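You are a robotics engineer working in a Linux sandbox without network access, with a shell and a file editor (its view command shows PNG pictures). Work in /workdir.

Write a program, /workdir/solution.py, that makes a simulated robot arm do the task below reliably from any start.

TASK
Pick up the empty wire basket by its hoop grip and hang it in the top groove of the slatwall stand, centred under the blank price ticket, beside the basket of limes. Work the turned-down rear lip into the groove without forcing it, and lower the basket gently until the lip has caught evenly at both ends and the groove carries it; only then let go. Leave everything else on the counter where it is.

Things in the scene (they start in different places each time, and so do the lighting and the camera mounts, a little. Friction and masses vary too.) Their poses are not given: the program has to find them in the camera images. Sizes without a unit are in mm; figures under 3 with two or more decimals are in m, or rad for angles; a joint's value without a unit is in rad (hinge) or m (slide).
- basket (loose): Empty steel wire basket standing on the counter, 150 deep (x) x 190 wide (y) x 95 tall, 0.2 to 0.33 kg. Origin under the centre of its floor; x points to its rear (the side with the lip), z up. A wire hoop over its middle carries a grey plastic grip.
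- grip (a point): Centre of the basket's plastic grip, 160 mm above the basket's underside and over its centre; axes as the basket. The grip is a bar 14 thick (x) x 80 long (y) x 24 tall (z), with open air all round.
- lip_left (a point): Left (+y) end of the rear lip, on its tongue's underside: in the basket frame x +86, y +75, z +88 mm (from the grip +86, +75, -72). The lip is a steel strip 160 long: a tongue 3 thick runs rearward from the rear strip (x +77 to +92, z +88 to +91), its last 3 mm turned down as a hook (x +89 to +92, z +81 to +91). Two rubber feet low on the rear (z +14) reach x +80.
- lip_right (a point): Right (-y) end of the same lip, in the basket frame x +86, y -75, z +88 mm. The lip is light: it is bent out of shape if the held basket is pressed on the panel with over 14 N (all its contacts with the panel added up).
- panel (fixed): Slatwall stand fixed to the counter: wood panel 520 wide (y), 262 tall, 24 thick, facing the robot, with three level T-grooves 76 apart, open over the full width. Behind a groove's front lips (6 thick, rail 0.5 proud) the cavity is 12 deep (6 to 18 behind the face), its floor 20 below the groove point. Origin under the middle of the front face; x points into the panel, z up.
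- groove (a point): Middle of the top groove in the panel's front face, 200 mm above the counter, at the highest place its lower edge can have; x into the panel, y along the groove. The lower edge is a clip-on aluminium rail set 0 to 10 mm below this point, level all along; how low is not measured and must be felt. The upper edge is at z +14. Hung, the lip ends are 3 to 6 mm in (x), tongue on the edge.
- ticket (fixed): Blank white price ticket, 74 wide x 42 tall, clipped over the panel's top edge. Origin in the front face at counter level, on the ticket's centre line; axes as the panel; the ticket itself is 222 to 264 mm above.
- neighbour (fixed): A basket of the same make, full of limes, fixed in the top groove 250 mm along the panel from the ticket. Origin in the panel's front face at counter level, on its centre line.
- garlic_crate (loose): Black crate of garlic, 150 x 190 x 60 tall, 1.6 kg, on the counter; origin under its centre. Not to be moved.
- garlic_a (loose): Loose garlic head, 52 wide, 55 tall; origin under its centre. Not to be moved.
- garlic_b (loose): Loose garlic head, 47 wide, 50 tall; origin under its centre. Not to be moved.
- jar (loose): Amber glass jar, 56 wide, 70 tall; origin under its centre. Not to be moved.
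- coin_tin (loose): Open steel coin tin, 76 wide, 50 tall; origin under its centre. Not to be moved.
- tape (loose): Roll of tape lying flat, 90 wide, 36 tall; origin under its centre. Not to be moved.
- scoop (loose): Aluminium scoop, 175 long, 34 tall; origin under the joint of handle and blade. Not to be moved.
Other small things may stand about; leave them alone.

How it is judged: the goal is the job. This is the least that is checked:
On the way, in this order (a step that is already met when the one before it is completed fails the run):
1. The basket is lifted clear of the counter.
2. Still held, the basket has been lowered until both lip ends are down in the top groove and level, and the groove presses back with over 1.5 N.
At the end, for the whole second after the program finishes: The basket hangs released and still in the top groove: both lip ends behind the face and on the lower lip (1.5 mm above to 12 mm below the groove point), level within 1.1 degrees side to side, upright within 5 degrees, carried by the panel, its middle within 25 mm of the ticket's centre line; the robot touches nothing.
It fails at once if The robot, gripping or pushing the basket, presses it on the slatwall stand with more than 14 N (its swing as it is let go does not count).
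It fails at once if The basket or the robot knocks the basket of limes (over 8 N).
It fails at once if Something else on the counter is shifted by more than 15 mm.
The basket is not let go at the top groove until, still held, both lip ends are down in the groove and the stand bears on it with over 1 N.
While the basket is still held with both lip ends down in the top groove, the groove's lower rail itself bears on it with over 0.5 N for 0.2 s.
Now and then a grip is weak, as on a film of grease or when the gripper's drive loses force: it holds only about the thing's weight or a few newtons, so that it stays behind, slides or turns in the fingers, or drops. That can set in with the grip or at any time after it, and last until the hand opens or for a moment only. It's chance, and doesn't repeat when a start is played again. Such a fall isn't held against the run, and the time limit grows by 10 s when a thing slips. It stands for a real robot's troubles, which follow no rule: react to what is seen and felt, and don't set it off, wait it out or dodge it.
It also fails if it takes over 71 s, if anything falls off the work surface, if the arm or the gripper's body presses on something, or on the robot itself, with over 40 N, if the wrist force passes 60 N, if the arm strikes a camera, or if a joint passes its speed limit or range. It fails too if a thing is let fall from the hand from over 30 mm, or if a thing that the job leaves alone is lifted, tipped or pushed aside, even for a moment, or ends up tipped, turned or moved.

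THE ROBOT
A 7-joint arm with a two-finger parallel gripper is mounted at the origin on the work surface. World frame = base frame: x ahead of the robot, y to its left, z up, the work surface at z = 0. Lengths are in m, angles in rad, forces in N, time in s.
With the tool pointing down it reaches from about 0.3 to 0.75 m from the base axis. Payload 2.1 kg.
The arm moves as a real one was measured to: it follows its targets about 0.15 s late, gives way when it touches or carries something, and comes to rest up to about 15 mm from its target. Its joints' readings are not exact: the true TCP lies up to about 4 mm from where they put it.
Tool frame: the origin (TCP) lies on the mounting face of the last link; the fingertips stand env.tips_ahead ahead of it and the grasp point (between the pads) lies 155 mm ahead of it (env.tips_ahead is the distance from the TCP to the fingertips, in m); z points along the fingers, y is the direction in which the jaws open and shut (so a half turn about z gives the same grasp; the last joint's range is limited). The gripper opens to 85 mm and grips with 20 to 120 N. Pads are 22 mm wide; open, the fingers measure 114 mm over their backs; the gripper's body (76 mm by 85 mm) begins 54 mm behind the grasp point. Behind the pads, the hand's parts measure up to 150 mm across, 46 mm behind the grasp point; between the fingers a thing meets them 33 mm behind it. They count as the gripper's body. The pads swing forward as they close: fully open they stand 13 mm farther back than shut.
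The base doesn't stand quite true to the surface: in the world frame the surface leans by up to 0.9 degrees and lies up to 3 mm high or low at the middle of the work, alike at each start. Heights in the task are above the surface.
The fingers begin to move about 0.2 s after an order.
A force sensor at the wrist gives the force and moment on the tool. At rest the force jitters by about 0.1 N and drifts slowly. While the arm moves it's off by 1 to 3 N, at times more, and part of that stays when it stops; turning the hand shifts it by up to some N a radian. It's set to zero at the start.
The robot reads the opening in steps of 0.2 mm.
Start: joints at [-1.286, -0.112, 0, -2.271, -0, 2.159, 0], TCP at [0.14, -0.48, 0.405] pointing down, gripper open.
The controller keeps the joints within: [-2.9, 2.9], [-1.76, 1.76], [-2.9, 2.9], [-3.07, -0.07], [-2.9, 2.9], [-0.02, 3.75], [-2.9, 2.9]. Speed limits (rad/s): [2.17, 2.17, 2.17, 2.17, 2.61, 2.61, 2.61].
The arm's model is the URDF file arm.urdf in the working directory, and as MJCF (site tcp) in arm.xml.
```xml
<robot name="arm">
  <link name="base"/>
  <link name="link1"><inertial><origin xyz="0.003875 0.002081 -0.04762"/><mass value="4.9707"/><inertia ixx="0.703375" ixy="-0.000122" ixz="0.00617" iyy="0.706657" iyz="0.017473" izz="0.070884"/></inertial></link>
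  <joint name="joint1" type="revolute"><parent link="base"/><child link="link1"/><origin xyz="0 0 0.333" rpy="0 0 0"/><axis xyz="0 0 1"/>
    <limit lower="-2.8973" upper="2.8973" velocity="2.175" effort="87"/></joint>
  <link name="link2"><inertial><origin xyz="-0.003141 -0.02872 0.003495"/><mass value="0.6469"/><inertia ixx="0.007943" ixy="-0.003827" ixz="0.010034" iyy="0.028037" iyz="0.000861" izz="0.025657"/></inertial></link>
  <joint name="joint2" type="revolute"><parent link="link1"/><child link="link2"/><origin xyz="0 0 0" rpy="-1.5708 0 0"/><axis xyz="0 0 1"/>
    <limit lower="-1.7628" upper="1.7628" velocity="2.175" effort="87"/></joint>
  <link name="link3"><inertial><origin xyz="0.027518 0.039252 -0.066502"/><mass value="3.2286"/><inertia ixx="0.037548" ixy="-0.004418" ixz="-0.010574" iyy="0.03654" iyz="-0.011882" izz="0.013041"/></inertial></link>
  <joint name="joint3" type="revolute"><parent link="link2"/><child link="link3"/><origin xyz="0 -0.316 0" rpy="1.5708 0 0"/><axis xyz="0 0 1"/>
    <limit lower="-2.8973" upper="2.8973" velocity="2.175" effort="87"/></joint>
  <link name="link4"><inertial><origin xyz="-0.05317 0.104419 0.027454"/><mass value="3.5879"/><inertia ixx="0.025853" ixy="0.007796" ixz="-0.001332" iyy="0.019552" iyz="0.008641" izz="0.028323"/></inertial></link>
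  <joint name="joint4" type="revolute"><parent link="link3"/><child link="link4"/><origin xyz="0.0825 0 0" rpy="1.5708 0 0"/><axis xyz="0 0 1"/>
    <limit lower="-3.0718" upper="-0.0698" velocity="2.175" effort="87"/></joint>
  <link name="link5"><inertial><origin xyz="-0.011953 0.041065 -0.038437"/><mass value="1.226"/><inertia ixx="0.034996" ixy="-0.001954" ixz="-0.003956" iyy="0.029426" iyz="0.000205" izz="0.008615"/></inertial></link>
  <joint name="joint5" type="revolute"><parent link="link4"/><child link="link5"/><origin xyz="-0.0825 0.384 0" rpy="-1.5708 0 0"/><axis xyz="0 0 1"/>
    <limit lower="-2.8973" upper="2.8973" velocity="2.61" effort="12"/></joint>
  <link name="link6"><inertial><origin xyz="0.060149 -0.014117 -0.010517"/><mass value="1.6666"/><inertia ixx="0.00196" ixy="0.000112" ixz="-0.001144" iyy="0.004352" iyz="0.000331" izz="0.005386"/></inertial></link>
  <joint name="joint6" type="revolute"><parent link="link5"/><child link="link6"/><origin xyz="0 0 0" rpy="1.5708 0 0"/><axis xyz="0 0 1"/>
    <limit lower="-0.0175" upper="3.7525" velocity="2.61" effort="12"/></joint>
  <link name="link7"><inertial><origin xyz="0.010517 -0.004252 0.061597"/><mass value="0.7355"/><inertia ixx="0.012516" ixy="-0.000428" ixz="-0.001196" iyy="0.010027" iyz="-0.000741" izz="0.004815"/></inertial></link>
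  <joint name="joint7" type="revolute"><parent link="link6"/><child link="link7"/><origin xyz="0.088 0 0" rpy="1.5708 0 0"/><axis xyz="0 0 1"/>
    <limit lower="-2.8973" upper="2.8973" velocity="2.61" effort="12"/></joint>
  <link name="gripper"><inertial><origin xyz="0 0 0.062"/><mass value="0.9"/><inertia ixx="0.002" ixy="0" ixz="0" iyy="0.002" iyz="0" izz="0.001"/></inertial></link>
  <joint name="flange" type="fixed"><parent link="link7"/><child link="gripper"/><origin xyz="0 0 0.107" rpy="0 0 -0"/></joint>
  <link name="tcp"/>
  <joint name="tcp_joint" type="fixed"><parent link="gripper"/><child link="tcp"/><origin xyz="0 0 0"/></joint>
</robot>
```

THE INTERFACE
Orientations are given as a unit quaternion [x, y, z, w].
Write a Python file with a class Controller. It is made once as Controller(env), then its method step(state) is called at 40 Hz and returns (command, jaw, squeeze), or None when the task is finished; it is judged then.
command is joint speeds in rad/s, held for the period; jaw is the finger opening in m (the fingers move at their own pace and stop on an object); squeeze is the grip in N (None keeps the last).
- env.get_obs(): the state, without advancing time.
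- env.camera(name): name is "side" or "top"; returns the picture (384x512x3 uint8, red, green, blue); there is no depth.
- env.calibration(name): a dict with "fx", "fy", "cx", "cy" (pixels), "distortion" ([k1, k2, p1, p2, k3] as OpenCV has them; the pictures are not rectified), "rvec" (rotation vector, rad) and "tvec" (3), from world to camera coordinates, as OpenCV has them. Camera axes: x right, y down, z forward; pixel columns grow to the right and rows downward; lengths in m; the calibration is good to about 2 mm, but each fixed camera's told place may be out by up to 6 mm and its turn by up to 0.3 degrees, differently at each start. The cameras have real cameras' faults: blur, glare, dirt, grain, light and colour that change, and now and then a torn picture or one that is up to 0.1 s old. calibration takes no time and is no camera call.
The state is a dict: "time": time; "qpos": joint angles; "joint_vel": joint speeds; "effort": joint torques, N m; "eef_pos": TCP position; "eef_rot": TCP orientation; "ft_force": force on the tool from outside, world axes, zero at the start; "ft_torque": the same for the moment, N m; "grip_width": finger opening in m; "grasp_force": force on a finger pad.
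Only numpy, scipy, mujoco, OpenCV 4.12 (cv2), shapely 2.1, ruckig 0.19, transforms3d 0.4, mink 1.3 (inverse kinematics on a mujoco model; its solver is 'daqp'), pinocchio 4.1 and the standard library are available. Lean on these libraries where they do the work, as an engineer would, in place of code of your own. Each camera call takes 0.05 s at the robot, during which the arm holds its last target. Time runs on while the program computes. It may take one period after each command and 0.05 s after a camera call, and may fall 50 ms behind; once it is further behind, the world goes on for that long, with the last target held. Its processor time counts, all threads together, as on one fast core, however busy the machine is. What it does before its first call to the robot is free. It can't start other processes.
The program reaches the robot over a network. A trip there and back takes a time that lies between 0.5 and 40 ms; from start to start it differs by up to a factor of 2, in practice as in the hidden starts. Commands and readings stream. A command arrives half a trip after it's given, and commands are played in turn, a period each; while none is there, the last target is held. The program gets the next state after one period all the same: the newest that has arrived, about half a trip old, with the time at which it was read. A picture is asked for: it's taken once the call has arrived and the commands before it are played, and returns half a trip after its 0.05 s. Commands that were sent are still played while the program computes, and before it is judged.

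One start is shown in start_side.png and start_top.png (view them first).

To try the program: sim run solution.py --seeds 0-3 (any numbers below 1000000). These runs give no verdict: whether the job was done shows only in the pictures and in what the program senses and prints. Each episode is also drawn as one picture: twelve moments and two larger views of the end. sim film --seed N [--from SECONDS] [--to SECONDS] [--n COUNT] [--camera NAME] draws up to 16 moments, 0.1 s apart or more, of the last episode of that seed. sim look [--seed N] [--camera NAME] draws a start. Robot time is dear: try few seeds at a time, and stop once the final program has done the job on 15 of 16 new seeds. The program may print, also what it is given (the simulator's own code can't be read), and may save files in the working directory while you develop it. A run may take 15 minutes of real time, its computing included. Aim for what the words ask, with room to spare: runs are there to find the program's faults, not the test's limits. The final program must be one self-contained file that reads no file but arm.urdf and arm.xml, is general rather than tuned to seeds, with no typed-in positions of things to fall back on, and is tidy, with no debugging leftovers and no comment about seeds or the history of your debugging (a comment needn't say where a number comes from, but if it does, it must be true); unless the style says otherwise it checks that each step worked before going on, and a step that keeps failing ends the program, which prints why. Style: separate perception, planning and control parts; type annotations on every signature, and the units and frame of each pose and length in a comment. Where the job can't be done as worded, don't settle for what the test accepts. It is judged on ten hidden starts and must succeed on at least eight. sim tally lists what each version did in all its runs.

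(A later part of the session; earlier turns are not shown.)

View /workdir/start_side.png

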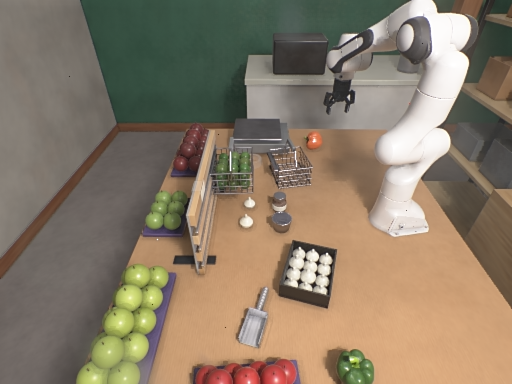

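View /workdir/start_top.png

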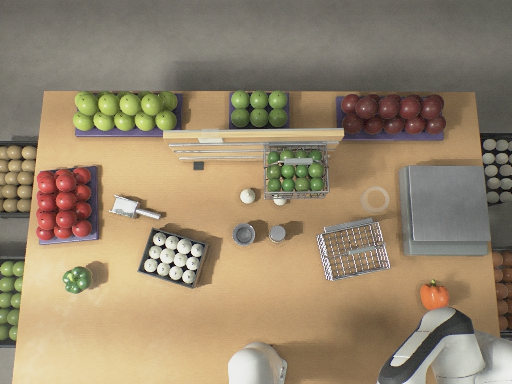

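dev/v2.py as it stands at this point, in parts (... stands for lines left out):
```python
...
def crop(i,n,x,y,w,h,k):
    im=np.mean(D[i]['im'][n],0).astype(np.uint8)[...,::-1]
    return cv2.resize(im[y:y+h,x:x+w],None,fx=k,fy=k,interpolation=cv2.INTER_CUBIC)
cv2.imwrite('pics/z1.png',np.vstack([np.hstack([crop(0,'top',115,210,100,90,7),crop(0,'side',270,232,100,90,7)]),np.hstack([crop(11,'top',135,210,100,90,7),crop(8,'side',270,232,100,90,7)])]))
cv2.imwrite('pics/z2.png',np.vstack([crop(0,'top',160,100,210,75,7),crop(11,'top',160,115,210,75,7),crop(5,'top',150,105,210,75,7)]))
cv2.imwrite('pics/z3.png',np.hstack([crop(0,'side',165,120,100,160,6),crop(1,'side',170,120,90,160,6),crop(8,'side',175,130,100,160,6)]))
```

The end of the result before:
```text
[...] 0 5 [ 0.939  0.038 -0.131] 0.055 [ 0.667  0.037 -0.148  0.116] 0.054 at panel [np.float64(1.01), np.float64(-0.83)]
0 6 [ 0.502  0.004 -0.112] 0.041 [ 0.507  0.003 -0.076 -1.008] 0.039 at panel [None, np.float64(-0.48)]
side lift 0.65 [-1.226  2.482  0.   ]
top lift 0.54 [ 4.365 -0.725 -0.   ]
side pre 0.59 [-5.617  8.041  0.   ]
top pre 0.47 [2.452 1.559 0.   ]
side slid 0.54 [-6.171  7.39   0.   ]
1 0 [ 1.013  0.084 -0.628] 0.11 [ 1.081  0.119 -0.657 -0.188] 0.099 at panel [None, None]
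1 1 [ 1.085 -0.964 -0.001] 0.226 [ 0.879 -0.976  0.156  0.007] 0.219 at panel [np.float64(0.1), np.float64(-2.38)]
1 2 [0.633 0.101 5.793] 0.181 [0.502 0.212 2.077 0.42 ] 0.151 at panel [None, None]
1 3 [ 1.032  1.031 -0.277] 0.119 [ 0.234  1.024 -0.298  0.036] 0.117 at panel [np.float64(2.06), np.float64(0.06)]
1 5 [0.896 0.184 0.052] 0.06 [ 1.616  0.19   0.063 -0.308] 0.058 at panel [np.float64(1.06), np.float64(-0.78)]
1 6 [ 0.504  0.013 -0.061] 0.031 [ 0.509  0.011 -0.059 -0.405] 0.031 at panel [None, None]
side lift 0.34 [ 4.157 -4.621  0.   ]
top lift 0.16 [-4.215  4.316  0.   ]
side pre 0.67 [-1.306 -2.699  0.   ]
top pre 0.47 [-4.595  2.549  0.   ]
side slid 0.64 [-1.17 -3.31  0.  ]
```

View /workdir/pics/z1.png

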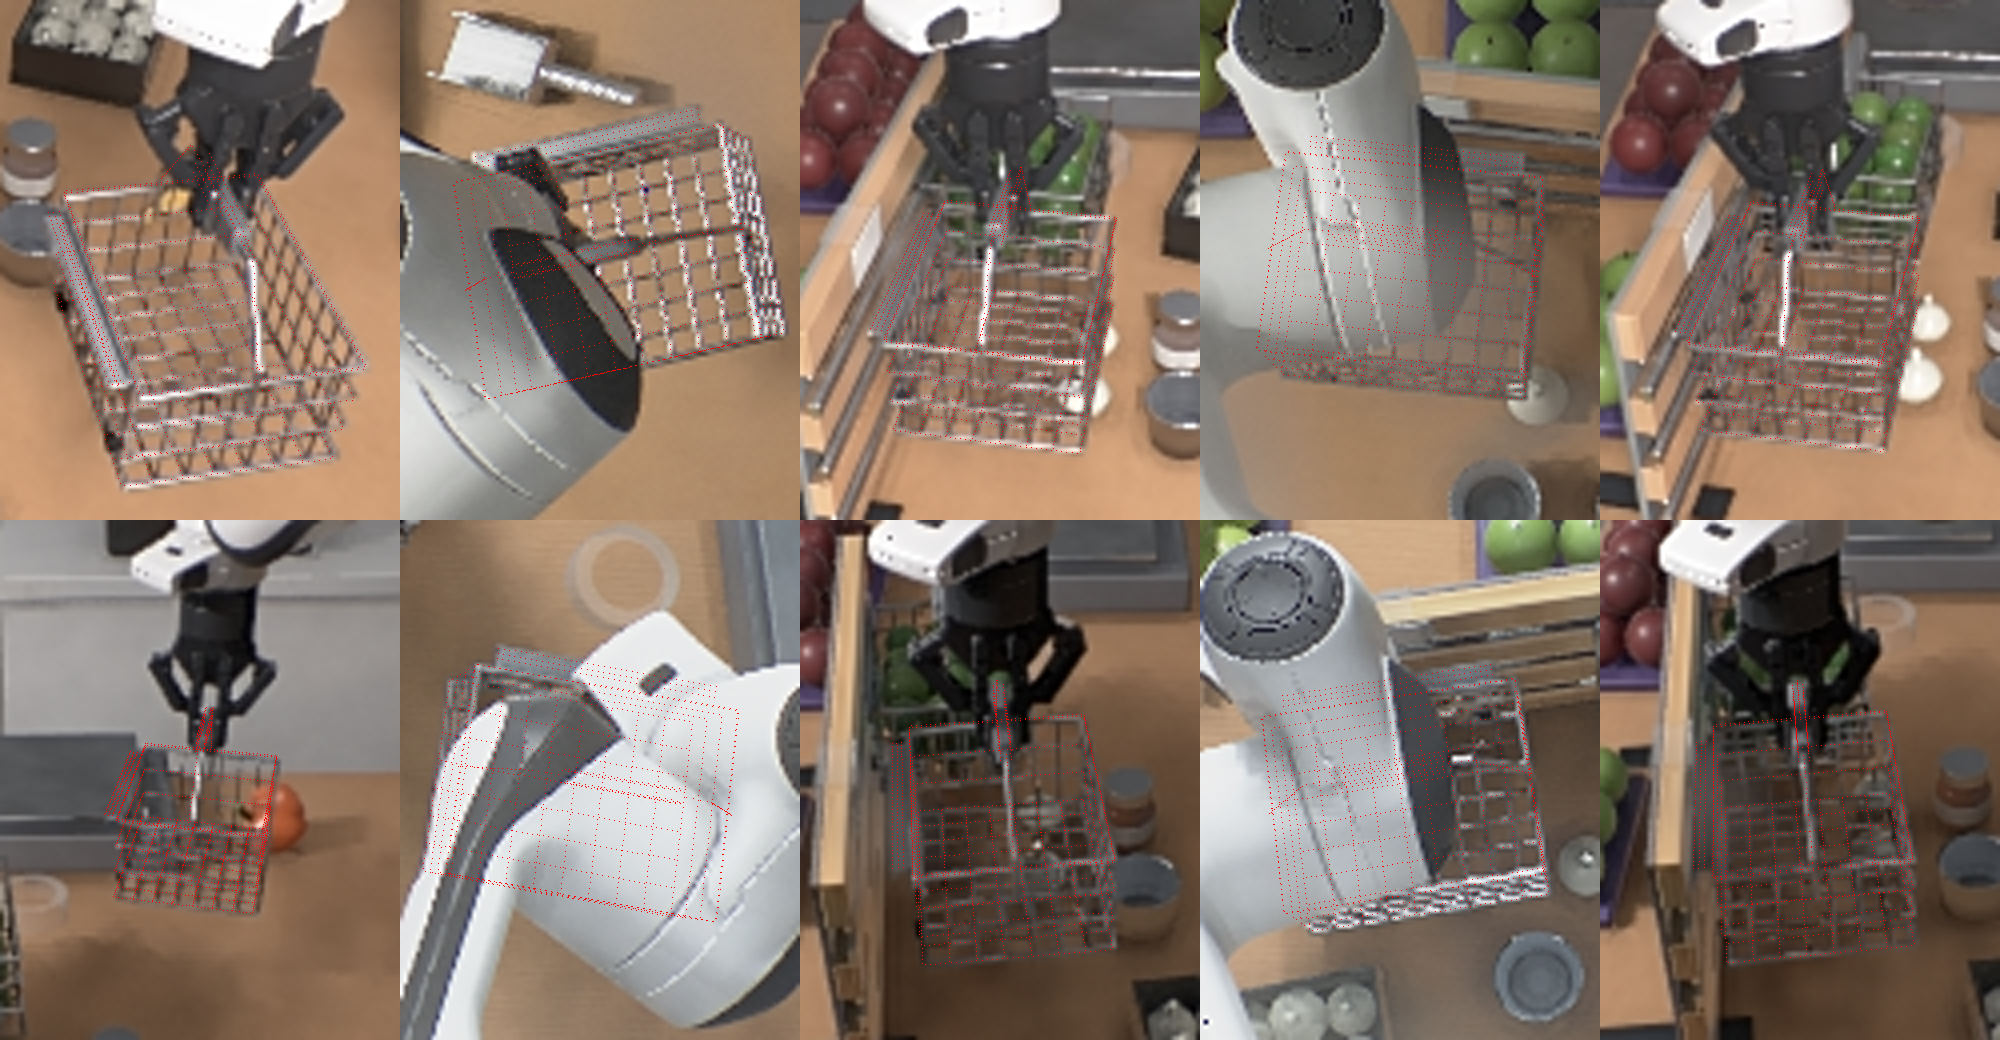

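```bash
cd /workdir; cat > solution.py <<'E'
"""Hang the empty wire basket in the top groove of the slatwall stand.

Perception fits wire models of the basket and the stand to the two camera pictures.
Planning turns those poses into way points. Control follows them with friction
compensation, and finds the groove and its rail by touch.

Units are m, rad, s, N and N m throughout. A pose is a 4x4 matrix. Frames:
  world   the robot's base: x ahead, y left, z up
  basket  under the centre of its floor: x towards the lip, z up
  lip     middle of the hook's upper outer edge, axes as the basket
  stand   in the panel's face at counter level, under the ticket: x into the panel, z up
  hand    the grasp point between the pads, axes as a basket held square
"""
from __future__ import annotations

from collections import deque
from dataclasses import dataclass
from itertools import product
from typing import Any, Callable, Generator, Optional, Sequence

import cv2
import mujoco
import numpy as np
from scipy.ndimage import map_coordinates
from scipy.optimize import minimize
from scipy.spatial.transform import Rotation
from shapely import MultiPoint, box

Array = np.ndarray
State = dict[str, Any]
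Action = Generator[None, None, Any]  # yields once per control period

PERIOD = 0.025  # s
X, Y, Z, ROLL, PITCH, YAW = range(6)  # entries of a twist or a wrench

# Basket geometry (m, basket frame).
GRIP = np.array([0.0, 0.0, 0.160])
LIP = np.array([0.092, 0.0, 0.091])
GRIP_THICKNESS = 0.014
LIP_HALF_LENGTH = 0.080

# Stand geometry (m, stand frame).
GROOVE_TOP = 0.214
GROOVE_SPACING = 0.076
LIMES_SPACING = 0.250
HUNG_ORIGIN = np.array([-0.081, 0.0, 0.107])  # of a hung basket, with the rail at mid height


class StepFailed(Exception):
    """A step did not have the effect it should have had."""


class GripFailed(StepFailed):
    """The basket is no longer firmly in the fingers."""


def make_pose(position: Sequence[float] = (0, 0, 0), turn: Sequence[float] = (0, 0, 0)) -> Array:
    """Pose from a position (m) and a rotation vector (rad), both in the parent frame."""
    pose = np.eye(4)
    pose[:3, :3] = cv2.Rodrigues(np.array(turn, float))[0]
    pose[:3, 3] = position
    return pose


def shifted(pose: Array, shift: Sequence[float]) -> Array:
    """The pose moved by a shift (m) in its parent frame."""
    return make_pose(shift) @ pose


def relative(frame: Array, pose: Array) -> Array:
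    """A world pose expressed in another frame, itself given as a world pose."""
    return np.linalg.solve(frame, pose)


def transform(pose: Array, points: Array) -> Array:
    """Points (m) from the pose's own frame to its parent frame."""
    return points @ pose[:3, :3].T + pose[:3, 3]


def twist_between(start: Array, end: Array) -> Array:
    """Shift (m) and rotation vector (rad) from one pose to another, in their parent frame."""
    turn = Rotation.from_matrix(end[:3, :3] @ start[:3, :3].T).as_rotvec()
    return np.concatenate([end[:3, 3] - start[:3, 3], turn])


def twisted(pose: Array, twist: Array) -> Array:
    """The pose shifted (m) and turned (rad) about its own origin, in its parent's axes."""
    result = make_pose(turn=twist[3:]) @ pose
    result[:3, 3] = pose[:3, 3] + twist[:3]
    return result


# ============================================================================= perception

def polyline(corners: Sequence[Sequence[float]], pitch: float) -> Array:
    """Points about `pitch` (m) apart along a chain of corners (m, model frame)."""
    chain = np.asarray(corners, float)
    runs = []
    for start, end in zip(chain[:-1], chain[1:]):
        count = max(1, round(np.linalg.norm(end - start) / pitch))
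        runs.append(start + np.outer((np.arange(count) + 0.5) / count, end - start))
    return np.vstack(runs)


def bar_along_y(x: float, z: float, half_length: float) -> list[tuple[float, float, float]]:
    """Ends (m, model frame) of a line centred on y = 0."""
    return [(x, -half_length, z), (x, half_length, z)]


def basket_model(pitch: float, filled: bool = False) -> Array:
    """Points (m, basket frame) on the basket's grey parts; fruit hides the lower ones."""
    hx, hy = 0.074, 0.094
    ring_heights = (0.094,) if filled else (0.002, 0.033, 0.063, 0.093, 0.095)
    lines = [[(hx, hy, z), (-hx, hy, z), (-hx, -hy, z), (hx, -hy, z), (hx, hy, z)]
             for z in ring_heights]
    lines += [bar_along_y(x, GRIP[Z] + z, 0.040)
              for x in (-0.004, 0.004) for z in (-0.008, 0, 0.008)]
    lines += [[(0, s * 0.040, GRIP[Z]), (0, s * 0.058, GRIP[Z]), (0, s * 0.097, 0.095)]
              for s in (-1, 1)]
    if not filled:
        lines += [bar_along_y(x, 0.090, LIP_HALF_LENGTH) for x in (0.081, 0.085, 0.089)]
        lines += [bar_along_y(x, 0.002, hy) for x in np.linspace(-hx, hx, 8)[1:-1]]
        lines += [[(-hx, y, 0.002), (hx, y, 0.002)] for y in np.linspace(-hy, hy, 10)[1:-1]]
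    return np.vstack([polyline(line, pitch) for line in lines])


def stand_model(pitch: float, limes_side: int) -> Array:
    """Points (m, stand frame) on the rails, back plate, ticket and the basket of limes."""
    free_end, limes_edge, far_end = limes_side * np.array([-0.10, 0.15, 0.35])
    strips = [[(0, free_end, z), (0, limes_edge, z)] for z in 0.198 - GROOVE_SPACING * np.arange(3)]
    strips += [[(0.021, free_end, 0.262), (0.021, far_end, 0.262)]]
    ticket = [polyline(bar_along_y(-0.001, z, 0.037), pitch) for z in np.linspace(0.226, 0.260, 6)]
    limes = basket_model(pitch, filled=True) + HUNG_ORIGIN + (0, limes_side * LIMES_SPACING, 0)
    return np.vstack([polyline(strip, pitch / 2) for strip in strips] + ticket + [limes])


FINE_PITCH, COARSE_PITCH = 0.004, 0.020  # m between model points
BASKET_MODEL = basket_model(FINE_PITCH)


@dataclass
class Fit:
    """A model's world pose and the mean contrast (about 1 at best) that supports it."""

    pose: Array
    score: float


def best_of(fits: Sequence[Fit]) -> Fit:
    return max(fits, key=lambda fit: fit.score)


class View:
    """One camera's picture, reduced to how much greyer each pixel is than its surroundings."""

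    def __init__(self, calibration: dict[str, Any], frames: Sequence[Array]) -> None:
        self.calibration = calibration
        self.world_to_camera = make_pose(calibration["tvec"], calibration["rvec"])
        stack = np.asarray(frames, np.float32)
        red, blue = stack[..., 0], stack[..., 2]
        greyness = np.median((blue - red) / (blue + red + 10), axis=0)
        self.fine = self._contrast(greyness, 0.7, 3.0)
        self.coarse = self._contrast(greyness, 1.2, 4.0)

    @staticmethod
    def _contrast(image: Array, inner: float, outer: float) -> Array:
        """Band-pass between two blur radii (pixels), scaled by the local contrast."""
        band = cv2.GaussianBlur(image, (0, 0), inner) - cv2.GaussianBlur(image, (0, 0), outer)
        spread = np.sqrt(cv2.GaussianBlur(band * band, (0, 0), 6.0) + 0.004 ** 2)
        return np.clip(band / spread, -2, 2)

    def project(self, points: Array) -> Array:
        """Pixels (column, row) of points (m, world)."""
        c = self.calibration
        k1, k2, p1, p2, k3 = c["distortion"]
        local = transform(self.world_to_camera, points)
        x, y = local[..., X] / local[..., Z], local[..., Y] / local[..., Z]
        r2 = x * x + y * y
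        radial = 1 + r2 * (k1 + r2 * (k2 + r2 * k3))
        column = c["fx"] * (x * radial + 2 * p1 * x * y + p2 * (r2 + 2 * x * x)) + c["cx"]
        row = c["fy"] * (y * radial + 2 * p2 * x * y + p1 * (r2 + 2 * y * y)) + c["cy"]
        return np.stack([column, row], axis=-1)

    def sample(self, image: Array, points: Array) -> Array:
        """Values of one of this view's images at points (m, world); zero outside the picture."""
        pixels = self.project(points)
        return map_coordinates(image, [pixels[..., 1], pixels[..., 0]], order=1)


def match(views: Sequence[View], model: Array, pose: Array) -> float:
    """Mean contrast on the model's points (m, model frame) at a world pose."""
    points = transform(pose, model)
    return float(np.mean([view.sample(view.fine, points).mean() for view in views]))


def sweep(view: View, model: Array, yaws: Array, count: int) -> list[Array]:
    """The best upright world poses of a model on the counter, at most one per yaw (rad)."""
    cell, layer_spacing = 0.004, 0.015  # m
    xs, ys = np.arange(0.15, 0.85, cell), np.arange(-0.60, 0.60, cell)  # m, world: the arm's reach
    margin = int(np.linalg.norm(model[:, :2], axis=1).max() / cell) + 2
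    grid = np.stack(np.meshgrid(xs[0] + cell * np.arange(-margin, len(xs) + margin),
                                ys[0] + cell * np.arange(-margin, len(ys) + margin),
                                [0.0], indexing="ij"), axis=-1)[:, :, 0]
    heights = np.round(model[:, Z] / layer_spacing) * layer_spacing
    layers = {z: view.sample(view.coarse, grid + (0, 0, z)) for z in np.unique(heights)}
    peaks = []
    for yaw in yaws:
        turned = transform(make_pose(turn=(0, 0, yaw)), model)
        votes = np.zeros((len(xs), len(ys)), np.float32)
        for (i, j), z in zip(np.round(turned[:, :2] / cell).astype(int) + margin, heights):
            votes += layers[z][i:i + len(xs), j:j + len(ys)]
        i, j = np.unravel_index(votes.argmax(), votes.shape)
        peaks.append(Fit(make_pose((xs[i], ys[j], 0), (0, 0, yaw)), votes[i, j] / len(model)))
    return [fit.pose for fit in sorted(peaks, key=lambda fit: -fit.score)[:count]]


def refine(views: Sequence[View], model: Array, pose: Array, spans: dict[int, float]) -> Fit:
    """Best match near a world pose, free along the model's own axes named in `spans`.

    Each axis is scanned over plus and minus its span (m or rad) before the local descent.
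    """
    axes = list(spans)
    units = np.array([0.003] * 3 + [0.03] * 3)[axes]  # m, rad: about one pixel

    def moved(steps: Sequence[float]) -> Array:
        twist = np.zeros(6)
        twist[axes] = units * steps
        return pose @ make_pose(twist[:3], twist[3:])

    reaches = [round(spans[axis] / unit) for axis, unit in zip(axes, units)]
    start = max(product(*[range(-reach, reach + 1) for reach in reaches]),
                key=lambda steps: match(views, model[::3], moved(steps)))
    simplex = np.vstack([np.zeros(len(axes)), np.eye(len(axes))]) + start
    best = minimize(lambda steps: -match(views, model, moved(steps)), simplex[0],
                    method="Nelder-Mead",
                    options={"initial_simplex": simplex, "xatol": 0.02, "fatol": 1e-3})
    return Fit(moved(best.x), -best.fun)


ON_COUNTER = {X: 0.0, Y: 0.0, YAW: 0.0}
BETWEEN_CAMERAS = {X: 0.021, Y: 0.027, YAW: 0.0}  # m, rad: how far the calibrations can disagree
MIN_SCORE_CLEAR = 0.55  # of a model in plain sight of the top camera
MIN_SCORE_CLUTTERED = 0.30  # of a model that the side camera sees among other things


@dataclass
class Stand:
    pose: Array  # world, best estimate
    seen_from_side: Array  # world, including the side camera's calibration error
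    limes_side: int  # sign of the limes' y in the stand frame


def fuse(top: Fit, side: Fit) -> Array:
    """World pose from both cameras; the side camera looks along y and counts less there."""
    if side.score < MIN_SCORE_CLUTTERED:
        return top.pose
    return shifted(top.pose, twist_between(top.pose, side.pose)[:3] * (0.5, 0.25, 0))


def find_stand(top: View, side: View) -> Stand:
    yaws = np.radians(np.arange(-30, 30, 1.5))
    fits = {s: best_of([refine([top], stand_model(FINE_PITCH, s), pose, ON_COUNTER)
                        for pose in sweep(top, stand_model(COARSE_PITCH, s), yaws, 3)])
            for s in (-1, 1)}
    limes_side = max(fits, key=lambda s: fits[s].score)
    fit = fits[limes_side]
    if fit.score < MIN_SCORE_CLEAR:
        raise StepFailed("the stand was not found in the pictures")
    from_side = refine([side], stand_model(FINE_PITCH, limes_side), fit.pose, BETWEEN_CAMERAS)
    return Stand(fuse(fit, from_side), from_side.pose, limes_side)


def find_standing_basket(top: View, side: View) -> Fit:
    """The basket upright on the counter."""
    starts = sweep(top, basket_model(COARSE_PITCH), np.radians(np.arange(0, 360, 4)), 8)
    fit = best_of([refine([top], BASKET_MODEL, pose, ON_COUNTER) for pose in starts])
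    return Fit(fuse(fit, refine([side], BASKET_MODEL, fit.pose, BETWEEN_CAMERAS)), fit.score)


def sight_grip(side: View, stand: Stand, expected: Array) -> Fit:
    """World pose of the grip of a basket near the stand, which may have sunk or rolled.

    It is measured against the stand in the same picture, so the camera's error cancels.
    """
    camera_error = stand.seen_from_side @ np.linalg.inv(stand.pose)
    start = camera_error @ expected @ make_pose((0, 0, -0.009))
    fit = refine([side], BASKET_MODEL - GRIP, start, {X: 0.009, Z: 0.018, ROLL: 0.12})
    return Fit(np.linalg.solve(camera_error, fit.pose), fit.score)


# =============================================================================== planning

HOVER = 0.070  # m, hand above the grip before a grasp and after a release
SEARCH_HEIGHT = GROOVE_TOP + 0.009  # m, stand frame: lip height at which the face is touched
STAND_OFF = 0.020  # m, lip to face before the touch
PASSING_X = -0.31  # m, stand frame: a basket centred here clears the limes at any yaw
CARRY_HEIGHT = SEARCH_HEIGHT - LIP[Z]  # m, basket's underside above the counter
ENTRY_PITCH = np.radians(2.5)  # keeps the feet off the panel while the hook goes in
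HUNG_PITCH = np.radians(-1.5)  # feet almost on the panel with the hook behind the rail


def shift_clear(basket: Array, stand: Stand, margin: float) -> Array:
    """The basket's world pose, drawn back until `margin` (m) clear of the panel and limes."""
    limes_y = stand.limes_side * LIMES_SPACING
    obstacles = box(-0.160, limes_y - 0.098, 0, limes_y + 0.098).union(
        box(0, limes_y / 2 - 0.29, 0.024, limes_y / 2 + 0.29))  # m, stand frame
    outline = transform(relative(stand.pose, basket), basket_model(COARSE_PITCH))[:, :2]
    for back in np.arange(0, 0.4, 0.004):
        if MultiPoint(outline - (back, 0)).convex_hull.distance(obstacles) >= margin:
            return shifted(basket, -back * stand.pose[:3, X])
    raise StepFailed("the basket is behind the stand")


def plan_lift(basket: Array, stand: Stand) -> list[Array]:
    """World poses that raise the basket to carrying height without touching the stand."""
    raised = shifted(basket, (0, 0, CARRY_HEIGHT - basket[Z, 3]))
    freed = shift_clear(basket, stand, 0.010)
    path = [] if np.allclose(freed, basket) else [shifted(freed, (0, 0, 0.005))]
    return path + [shift_clear(raised, stand, 0.035)]


def plan_carry(start: Array, goal: Array, stand: Stand) -> list[Array]:
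    """World poses that take the raised basket from start to goal, round the limes if need be."""
    twist = twist_between(start, goal)
    between = [twisted(start, share * twist) for share in np.linspace(0.1, 0.8, 8)]
    if all(np.allclose(shift_clear(pose, stand, 0.035), pose) for pose in between):
        return [goal]
    return [stand.pose @ make_pose((PASSING_X, 0, CARRY_HEIGHT)), goal]


def entry_pose(stand: Stand, extra_height: float = 0.0) -> Array:
    """World pose of the basket with its lip facing the panel above the groove."""
    lip = make_pose((-STAND_OFF, 0, SEARCH_HEIGHT + extra_height), (0, ENTRY_PITCH, 0))
    return stand.pose @ lip @ make_pose(-LIP)


def travel_time(twist: Array) -> float:
    """Duration (s) of a gentle minimum-jerk move over a twist (m, rad)."""
    distance, angle = np.linalg.norm(twist[:3]), np.linalg.norm(twist[3:])
    return max(0.5, 3.0 * np.sqrt(distance), 1.6 * np.sqrt(angle), 1.4 * angle)


# ================================================================================ control

class Arm:
    """Kinematics of the hand frame."""

    HAND_IN_TCP = np.array([[0, -1, 0, 0], [-1, 0, 0, 0], [0, 0, -1, 0.155], [0, 0, 0, 1.0]])
    MOVING_JOINTS = [0, 1, 3, 4, 5, 6]  # joint 3 stays put, which keeps the elbow up

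    def __init__(self) -> None:
        self.model = mujoco.MjModel.from_xml_path("arm.xml")
        self.data = mujoco.MjData(self.model)

    def hand_pose(self, joints: Array) -> Array:
        """World pose of the hand at joint angles (rad)."""
        self.data.qpos[:] = joints
        mujoco.mj_fwdPosition(self.model, self.data)
        tcp = make_pose(self.data.site("tcp").xpos)
        tcp[:3, :3] = self.data.site("tcp").xmat.reshape(3, 3)
        return tcp @ self.HAND_IN_TCP

    def jacobian(self, joints: Array, offset: Sequence[float] = (0, 0, 0)) -> Array:
        """World-axes Jacobian of a point at an offset (m, hand frame)."""
        point = transform(self.hand_pose(joints), np.array(offset, float))
        jacobian = np.zeros((6, 7))
        mujoco.mj_jac(self.model, self.data, jacobian[:3], jacobian[3:], point,
                      self.model.body("gripper").id)
        return jacobian

    def inertial_torque(self, joints: Array, acceleration: Array) -> Array:
        """Torques (N m) that give the joints an acceleration (rad/s^2)."""
        self.hand_pose(joints)
        torque = np.zeros(7)
        mujoco.mj_mulM(self.model, self.data, torque, acceleration)
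        return torque

    def solve(self, hand: Array, joints: Array) -> Array:
        """Joint angles (rad), near the given ones, for a world pose of the hand."""
        joints = joints.copy()
        for _ in range(2):
            error = twist_between(self.hand_pose(joints), hand)
            jacobian = self.jacobian(joints)[:, self.MOVING_JOINTS]
            joints[self.MOVING_JOINTS] += np.linalg.solve(
                jacobian.T @ jacobian + 1e-4 * np.eye(6), jacobian.T @ error)
        return np.clip(joints, self.model.jnt_range[:, 0] + 0.08, self.model.jnt_range[:, 1] - 0.08)


class Servo:
    """Tracks a hand pose by leading the arm's soft position loop against lag and friction."""

    # The arm's own gains, friction and delay, rounded from a fit to logged joint torques.
    JOINT_STIFFNESS = np.diag([40.0, 30, 50, 25, 35, 25, 10])  # N m/rad
    JOINT_DAMPING = np.diag([4.0, 6, 5, 5, 3, 2, 1])  # N m s/rad
    TCP_STIFFNESS = np.diag([750.0] * 3 + [15.0] * 3)  # N/m, N m/rad
    TCP_DAMPING = np.diag([37.0] * 3 + [2.0] * 3)  # N s/m, N m s/rad
    FRICTION = np.array([0.9, 1.15, 0.75, 1.0, 0.75, 0.9, 0.48])  # N m
    DELAY = 4  # periods

    FRICTION_SHARE = 0.75  # below 1, so that the joints still come to rest
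    BREAKAWAY_SPEED = 0.006  # rad/s of wanted motion at which friction is fully offset
    CATCH_UP_RATE = 4.0  # 1/s
    INTEGRAL_RATE = 2.0  # 1/s
    MAX_INTEGRAL = 2.0 * FRICTION  # N m
    MAX_SPEED = 1.7  # rad/s

    def __init__(self, arm: Arm, joints: Array) -> None:
        self.arm = arm
        self.wanted = deque([joints.copy()] * self.DELAY, maxlen=self.DELAY)  # rad, oldest first
        self.target = joints.copy()  # rad, integral of the speeds sent
        self.speed = np.zeros(7)  # rad/s
        self.integral = np.zeros(7)  # N m

    def command(self, hand: Array, joints: Array, payload: float) -> Array:
        """Joint speeds (rad/s) towards a world hand pose while carrying a weight (N)."""
        wanted = self.arm.solve(hand, self.wanted[-1])
        change = 0.6 * ((wanted - self.wanted[-1]) / PERIOD - self.speed)
        self.speed += change
        error = self.wanted[0] - joints
        self.wanted.append(wanted)

        jacobian = self.arm.jacobian(wanted, Arm.HAND_IN_TCP[:3, 3])
        stiffness = self.JOINT_STIFFNESS + jacobian.T @ self.TCP_STIFFNESS @ jacobian
        damping = self.JOINT_DAMPING + jacobian.T @ self.TCP_DAMPING @ jacobian
        self.integral += self.INTEGRAL_RATE * PERIOD * stiffness @ np.clip(error, -0.004, 0.004)
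        self.integral = np.clip(self.integral, -self.MAX_INTEGRAL, self.MAX_INTEGRAL)
        urge = np.clip((self.speed + self.CATCH_UP_RATE * error) / self.BREAKAWAY_SPEED, -1, 1)
        torque = (self.arm.inertial_torque(wanted, change / PERIOD) + damping @ self.speed
                  + self.FRICTION_SHARE * self.FRICTION * urge + payload * jacobian[Z]
                  + self.integral)

        command = (wanted + np.linalg.solve(stiffness, torque) - self.target) / PERIOD
        command /= max(1.0, np.abs(command).max() / self.MAX_SPEED)
        self.target += command * PERIOD
        return command


class Robot:
    """The arm, gripper and sensors, with the motions that the job is made of."""

    OPEN = 0.060  # m
    SQUEEZE = 70.0  # N
    WEAK_TIME = 0.4  # s of low pad force after which the grip counts as failed

    def __init__(self, env: Any, arm: Arm, state: State) -> None:
        self.env, self.arm, self.state = env, arm, state
        self.servo = Servo(arm, state["qpos"])
        self.hand = arm.hand_pose(state["qpos"])  # world, measured
        self.goal = self.hand.copy()  # world, wanted hand pose
        self.jaw = self.OPEN  # m
        self.holding = False
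        self.payload = 0.0  # N
        self.weak_for = 0.0  # s
        self.wrenches: deque[Array] = deque(maxlen=12)  # N, N m about the TCP, world axes

    def sense(self, state: State) -> None:
        self.state = state
        self.hand = self.arm.hand_pose(state["qpos"])
        self.wrenches.append(np.concatenate([state["ft_force"], state["ft_torque"]]))
        weak = self.holding and state["grasp_force"] < 0.25 * self.SQUEEZE
        self.weak_for = self.weak_for + PERIOD if weak else 0.0

    def command(self) -> tuple[Array, float, float]:
        return self.servo.command(self.goal, self.state["qpos"], self.payload), self.jaw, self.SQUEEZE

    def wrench(self, samples: int = 12) -> Array:
        """Mean of the newest wrist readings (N, N m about the TCP, world axes)."""
        return np.mean(list(self.wrenches)[-samples:], axis=0)

    def look(self, camera: str) -> View:
        return View(self.env.calibration(camera), [self.env.camera(camera) for _ in range(5)])

    def fingers_empty(self) -> bool:
        return self.state["grip_width"] < 0.6 * GRIP_THICKNESS

    def tick(self) -> Action:
        """Let one period pass, watching the grip."""
        yield
        if self.holding and (self.fingers_empty() or self.weak_for > self.WEAK_TIME):
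            raise GripFailed("the basket slipped out" if self.fingers_empty()
                             else "the gripper lost its force")

    def wait(self, duration: float) -> Action:
        for _ in range(round(duration / PERIOD)):
            yield from self.tick()

    def move(self, hand: Array, slowness: float = 1.0,
             stop: Callable[[], bool] = lambda: False) -> Action:
        """Move the hand straight to a world pose; returns whether `stop` cut the move short."""
        start, twist = self.goal, twist_between(self.goal, hand)
        steps = round(slowness * travel_time(twist) / PERIOD)
        for share in np.arange(1, steps + 1) / steps:
            self.goal = twisted(start, twist * share ** 3 * (10 - 15 * share + 6 * share ** 2))
            yield from self.tick()
            if stop():
                self.goal = self.hand
                return True
        return False

    def close(self) -> Action:
        self.jaw = 0.0
        yield from self.wait(0.8)
        if abs(self.state["grip_width"] - GRIP_THICKNESS) > 0.005:
            raise GripFailed("the fingers did not close on the grip")
        self.holding = True

    def open(self) -> Action:
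        self.jaw, self.holding, self.payload = self.OPEN, False, 0.0
        yield from self.wait(0.8)
        if self.state["grip_width"] < 2 * GRIP_THICKNESS:
            raise StepFailed("the fingers did not open")


class Hanger:
    """Works the held basket's lip into the groove by touch.

    Positions, speeds and loads are those of the lip frame, in the stand's axes.
    Make it with the basket still and touching nothing: that zeroes the load.
    """

    YIELD = 0.0025  # m/s per N
    TURN_YIELD = 0.10  # rad/s per N m
    MOMENT_NOISE = 0.05  # N m
    MAX_SPEED = np.array([0.008] * 3 + [0.015, 0.05, 0.015])  # m/s, rad/s
    MAX_LOAD = 8.0  # N
    TOUCH = 2.0  # N, with which the lip leans on the panel
    HEADROOM = 0.0015  # m, kept under the groove's upper edge
    MIN_DEPTH = 0.0105  # m past the first touch, for the hook to clear the rail

    def __init__(self, robot: Robot, stand: Array, basket_in_hand: Array, weight: float) -> None:
        self.robot, self.stand = robot, stand
        self.lip_in_hand = basket_in_hand @ make_pose(LIP)
        self.seat_force = float(np.clip(weight + 0.5, 3.0, 4.0))  # N
        self.zero = robot.wrench()

    def lip(self) -> Array:
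        """Measured position (m) and rotation vector (rad) of the lip."""
        return twist_between(np.eye(4), relative(self.stand, self.robot.hand @ self.lip_in_hand))

    def load(self, samples: int = 3) -> Array:
        """Force (N) and moment (N m) of the stand on the basket."""
        force, moment = (self.robot.wrench(samples) - self.zero).reshape(2, 3)
        lever = (self.robot.hand @ self.lip_in_hand)[:3, 3] - self.robot.state["eef_pos"]
        return (np.array([force, moment - np.cross(lever, force)]) @ self.stand[:3, :3]).ravel()

    def comply(self, force_x: Optional[float], force_z: Optional[float]) -> Array:
        """Speeds that bring the load to the given forces (N) and share it between the lip ends."""
        load, steady = self.load(), self.load(6)
        speed = np.zeros(6)
        for axis, force in ((X, force_x), (Z, force_z)):
            if force is not None:
                speed[axis] = self.YIELD * (load[axis] - force)
        uneven = steady - np.clip(steady, -self.MOMENT_NOISE, self.MOMENT_NOISE)
        speed[[ROLL, YAW]] = self.TURN_YIELD * uneven[[ROLL, YAW]]
        return speed

    def drive(self, speed: Callable[[], Array], until: Callable[[], bool], timeout: float,
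              complaint: str, dwell: float = PERIOD) -> Action:
        """Move the lip at `speed` until a condition has held for `dwell` (s)."""
        held = 0
        for _ in range(round(timeout / PERIOD)):
            step = PERIOD * np.clip(speed(), -self.MAX_SPEED, self.MAX_SPEED)
            twist = (step.reshape(2, 3) @ self.stand[:3, :3].T).ravel()
            lip_goal = twisted(self.robot.goal @ self.lip_in_hand, twist)
            self.robot.goal = lip_goal @ np.linalg.inv(self.lip_in_hand)
            yield from self.robot.tick()
            if np.linalg.norm(self.load()[:3]) > self.MAX_LOAD and step[:3] @ self.load()[:3] < 0:
                raise StepFailed("the basket jammed on the stand")
            held = held + 1 if until() else 0
            if held >= round(dwell / PERIOD):
                return
        raise StepFailed(complaint)

    def insert(self) -> Action:
        """Touch the face above the groove, slide down it, and follow the hook in."""
        yield from self.drive(lambda: np.eye(6)[X] * 0.008, lambda: self.load()[X] < -1.2, 5.5,
                              "the panel's face was not felt", dwell=0.05)
        face = self.lip()[X]
        to_descend = self.HEADROOM  # m still to go once the face no longer presses back

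        def slide() -> Array:
            nonlocal to_descend
            speed, load = self.comply(-self.TOUCH, None), self.load()
            if load[X] < -0.4 * self.TOUCH:
                to_descend = self.HEADROOM
            if to_descend > 0 or load[Z] > 1.0:
                speed[Z] = 0.004 * np.clip(load[Z] - 2.0, -1, 1) if to_descend > 0 else 0.002
                to_descend -= 0.004 * PERIOD
            return speed

        def enter() -> Array:
            load_z = self.load()[Z]
            return self.comply(-3.0, np.clip(load_z, -0.5, 0.5))

        yield from self.drive(slide, lambda: self.lip()[X] > face + 0.004, 9.0,
                              "the hook did not find the groove")
        yield from self.drive(enter, lambda: (self.load()[X] < -1.5
                                              and self.lip()[X] > face + self.MIN_DEPTH),
                              5.0, "the hook did not pass the rail", dwell=0.05)

    def seat(self) -> Action:
        """Lower the tongue on to the rail, draw the hook against it and hand over the weight."""
        yield from self.drive(lambda: self.comply(0.0, self.seat_force),
                              lambda: self.load()[Z] > 1.8, 6.0, "the rail was not felt", dwell=0.1)
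        landed = self.lip()[X]

        def settle() -> Array:
            if self.lip()[X] < landed - 0.010:
                raise StepFailed("the hook did not catch behind the rail")
            speed = self.comply(self.TOUCH, self.seat_force)
            speed[PITCH] = 2.0 * (HUNG_PITCH - self.lip()[PITCH])
            return speed

        def caught_evenly() -> bool:
            load = self.load(8)
            return (abs(self.lip()[PITCH] - HUNG_PITCH) < 0.01
                    and load[Z] > 0.8 * self.seat_force and load[X] > 0.75 * self.TOUCH
                    and abs(load[ROLL]) < 0.5 * LIP_HALF_LENGTH * load[Z])

        yield from self.drive(settle, caught_evenly, 7.0, "the lip did not settle evenly", dwell=0.5)
E
cat > dev/osim.py <<'E'
"""Offline stand-in: identified arm + welded basket + panel."""
import sys;sys.path[:0]=['.','dev']
import solution as S_;from solution import *;from plot import plot
np.set_printoptions(precision=2,suppress=True,linewidth=170)
def bx(a,b,c,extra=''):
    return '<geom type="box" pos="%f %f %f" size="%f %f %f" %s/>'%(*[(u[0]+u[1])/2e3 for u in(a,b,c)],*[abs(u[1]-u[0])/2e3 for u in(a,b,c)],extra)
def body(T,s):
    q=Rotation.from_matrix(T[:3,:3]).as_quat()[[3,0,1,2]];return '<body pos="%s" quat="%s">%s</body>'%(' '.join(map(str,T[:3,3])),' '.join(map(str,q)),s)
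def run(seed,draw=False,script=None):
    r=np.random.default_rng(seed);U=r.uniform
    St=make_pose((U(.66,.72),U(-.17,.17),0),(0,0,U(-.12,.12)));Tr=St@make_pose((U(-.005,.005),0,U(-.004,.004)),np.radians(U(-1,1,3)*(.8,.8,.8)))
    dd=r.choice([0,U(0,10)]);mu=U(.2,.6);mass=U(.2,.33);c=f'friction="{mu}" solref="0.005 1" '
    e=c+'contype="1" conaffinity="0" mass="0"'
    b=bx((77,92),(-80,80),(88,91),e)+bx((89,92),(-80,80),(81,91),e)+bx((74,77),(-80,80),(70,95),e)+bx((74,80),(55,65),(6,22),e)+bx((74,80),(-65,-55),(6,22),e)+f'<inertial pos="0.01 0 0.06" mass="{mass}" diaginertia=".001 .001 .001"/>'
    e=c+'contype="0" conaffinity="1"';Y_=(-260,260)
    p=bx((0,18),Y_,(214,262),e)+bx((18,24),Y_,(0,262),e)+bx((-.5,6),Y_,(180,200-dd),e)+bx((0,18),Y_,(0,180),e)+bx((-1.4,0),(-37,37),(222,264),e)
    x=open('arm.xml').read().replace('<site name="tcp" pos="0 0 0"/>','<site name="tcp"/>'+body(Arm.HAND_IN_TCP@make_pose(-GRIP),b)).replace('</worldbody>',body(Tr,p)+'</worldbody><option timestep="0.0025" integrator="implicitfast" cone="elliptic" noslip_iterations="3" gravity="0 0 0"/>')
    m=mujoco.MjModel.from_xml_string(x);d=mujoco.MjData(m);fr=np.array([.95,1.2,.8,1,.8,.92,.5]);m.dof_frictionloss[:]=fr*U(.8,1.2,7);bias=U(-.3,.3,7)*fr
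    arm=Arm();stand=Stand(St,St,1);H=entry_pose(stand)@make_pose(GRIP);H0=shifted(H,(-.2,.05,0));q=np.array([0,0,0,-2.2,0,2.2,1.5])
    for _ in range(30):q=arm.solve(H0,q)
    d.qpos[:]=q;mujoco.mj_forward(m,d);tg=q.copy();Q=deque([tg]*9,9);dl=U(2.6,4.2);nz=np.zeros(6);W=np.zeros(6);tot=0;drift=np.zeros(6)
    def state():
        return dict(time=d.time,qpos=d.qpos.copy(),eef_pos=d.site_xpos[0].copy(),ft_force=W[:3]+nz[:3]+drift[:3],ft_torque=W[3:]+nz[3:]+drift[3:],grasp_force=70,grip_width=.0135)
    R=Robot(None,arm,state());R.payload=mass*9.81;tag=['']
    def job():
        tag[0]='move';yield from R.move(H);yield from R.wait(.6)
        h=Hanger(R,St,make_pose(-GRIP),mass*9.81)
        for n in script or('insert','seat'):
            tag[0]=n;yield from getattr(h,n)()
    g=job();L=[];res='ok';J=np.zeros((6,7));f6=np.zeros(6)
    while 1:
        R.sense(state())
        try:next(g)
        except StopIteration:break
        except StepFailed as ex:res=str(ex);break
        tg=tg+R.command()[0]*PERIOD;Q.append(tg);W=np.zeros(6);tot=0
        for k in range(10):
            u=8-dl-1+(k+1)/10;i=int(u);qt=Q[i]+(Q[i+1]-Q[i])*(u-i)
            mujoco.mj_jacSite(m,d,J[:3],J[3:],0)
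            d.qfrc_applied[:]=(Servo.JOINT_STIFFNESS+J.T@Servo.TCP_STIFFNESS@J)@(qt-d.qpos)-(Servo.JOINT_DAMPING+J.T@Servo.TCP_DAMPING@J)@d.qvel+bias-J[2]*mass*9.81
            mujoco.mj_step(m,d)
            for i in range(d.ncon):
                cc=d.contact[i];mujoco.mj_contactForce(m,d,i,f6);F=cc.frame.reshape(3,3).T@f6[:3]*(1 if m.geom_contype[cc.geom2] else -1)
                W+=np.r_[F,np.cross(cc.pos-d.site_xpos[0],F)]/10;tot+=np.linalg.norm(F)/10
        nz=.6*nz+.8*r.normal(size=6)*[.2,.2,.2,.008,.008,.004];drift=.995*drift+.1*r.normal(size=6)*[.2,.2,.2,.02,.03,.004]
        lip=twist_between(np.eye(4),relative(Tr,R.hand@make_pose(LIP-GRIP)))
        L.append((d.time,tag[0],lip,twist_between(R.goal@make_pose(LIP-GRIP),R.hand@make_pose(LIP-GRIP)),W.copy(),tot,tg-d.qpos))
    t,tags,lip,er,W,tot,dq=[np.array(a) for a in zip(*L)]
    if draw:plot('pics/z1.png',t,[('lip x,y,z-200',np.clip(lip[:,:3]*1e3-(0,0,200),-25,30)),('rot',np.degrees(lip[:,3:])),('err',np.clip(er[:,:3]*1e3,-4,4)),('F,total',np.c_[W[:,:3],tot]),('dq',np.clip(dq*1e3,-60,60))],tags)
    return '%d %s t=%.1f peak=%.1f drop=%.1f x=%.1f dz=%.1f rot=%s F=%s'%(seed,res,t[-1],np.convolve(tot,[.5,.5]).max(),dd,lip[-1,0]*1e3,lip[-1,2]*1e3-203+dd,np.degrees(lip[-1,3:]),W[-8:,:3].mean(0))
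if __name__=='__main__':
    from multiprocessing import Pool
    print(run(int(sys.argv[1]),True))
    print('\n'.join(Pool(4).map(run,range(int(sys.argv[2])))))
E
export OMP_NUM_THREADS=1; time python3 dev/osim.py 0 16
```

View /workdir/pics/z1.png

```text
0 the lip did not settle evenly t=18.6 peak=14.4 drop=5.4 x=8.9 dz=0.3 rot=[-0.01 -1.65 -0.  ] F=[ 1.73 -1.51  2.62]
0 the lip did not settle evenly t=18.6 peak=14.4 drop=5.4 x=8.9 dz=0.3 rot=[-0.01 -1.65 -0.  ] F=[ 1.73 -1.51  2.62]
1 the lip did not settle evenly t=19.3 peak=29.1 drop=0.0 x=8.9 dz=0.4 rot=[ 0.01 -2.1  -0.  ] F=[3.65 2.8  1.62]
2 the lip did not settle evenly t=16.7 peak=11.0 drop=0.0 x=9.0 dz=0.1 rot=[-0.   -0.84 -0.  ] F=[ 1.09 -1.64  3.97]
3 ok t=13.9 peak=9.9 drop=0.0 x=9.2 dz=0.3 rot=[ 0.04 -1.35  0.18] F=[ 2.99 -0.32  4.11]
4 the lip did not settle evenly t=17.6 peak=13.1 drop=0.0 x=8.9 dz=0.3 rot=[ 0.01 -2.    0.  ] F=[ 2.48 -0.71  3.37]
5 the lip did not settle evenly t=20.6 peak=12.0 drop=0.0 x=8.9 dz=0.2 rot=[-0.01 -1.39  0.  ] F=[1.53 1.39 2.53]
6 ok t=12.7 peak=15.7 drop=0.0 x=8.9 dz=0.5 rot=[ 0.15 -1.77  0.  ] F=[ 2.19 -0.09  4.32]
7 the lip did not settle evenly t=18.0 peak=10.0 drop=0.0 x=9.0 dz=0.1 rot=[ 0.01 -0.64  0.  ] F=[ 2.04 -0.34  2.84]
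8 the lip did not settle evenly t=17.6 peak=8.4 drop=1.1 x=8.9 dz=0.2 rot=[-0.02 -1.27 -0.  ] F=[1.16 0.62 3.76]
9 the lip did not settle evenly t=18.2 peak=19.9 drop=0.3 x=8.9 dz=0.3 rot=[ 0.  -1.9  0. ] F=[ 1.85 -0.44  2.84]
10 the lip did not settle evenly t=18.6 peak=13.0 drop=4.3 x=8.9 dz=0.3 rot=[-0.  -1.8 -0. ] F=[ 2.33 -2.09  2.56]
11 ok t=13.7 peak=7.5 drop=9.5 x=9.9 dz=0.3 rot=[-0.08 -0.77 -0.69] F=[1.95 0.49 2.84]
12 the lip did not settle evenly t=17.3 peak=8.2 drop=0.0 x=8.9 dz=0.3 rot=[-0.01 -1.86  0.01] F=[ 1.16 -0.34  3.94]
13 the lip did not settle evenly t=18.9 peak=10.5 drop=0.0 x=8.9 dz=0.3 rot=[-0.01 -1.66 -0.  ] F=[1.7  0.37 3.58]
14 the lip did not settle evenly t=20.5 peak=11.7 drop=4.7 x=8.9 dz=0.4 rot=[ 0.02 -2.01 -0.01] F=[ 1.77 -1.87  2.67]
15 ok t=13.7 peak=9.9 drop=0.0 x=9.0 dz=1.3 rot=[ 0.71 -1.8   0.08] F=[2.44 1.49 4.27]

real	0m5.533s
user	0m15.114s
sys	0m0.161s
```

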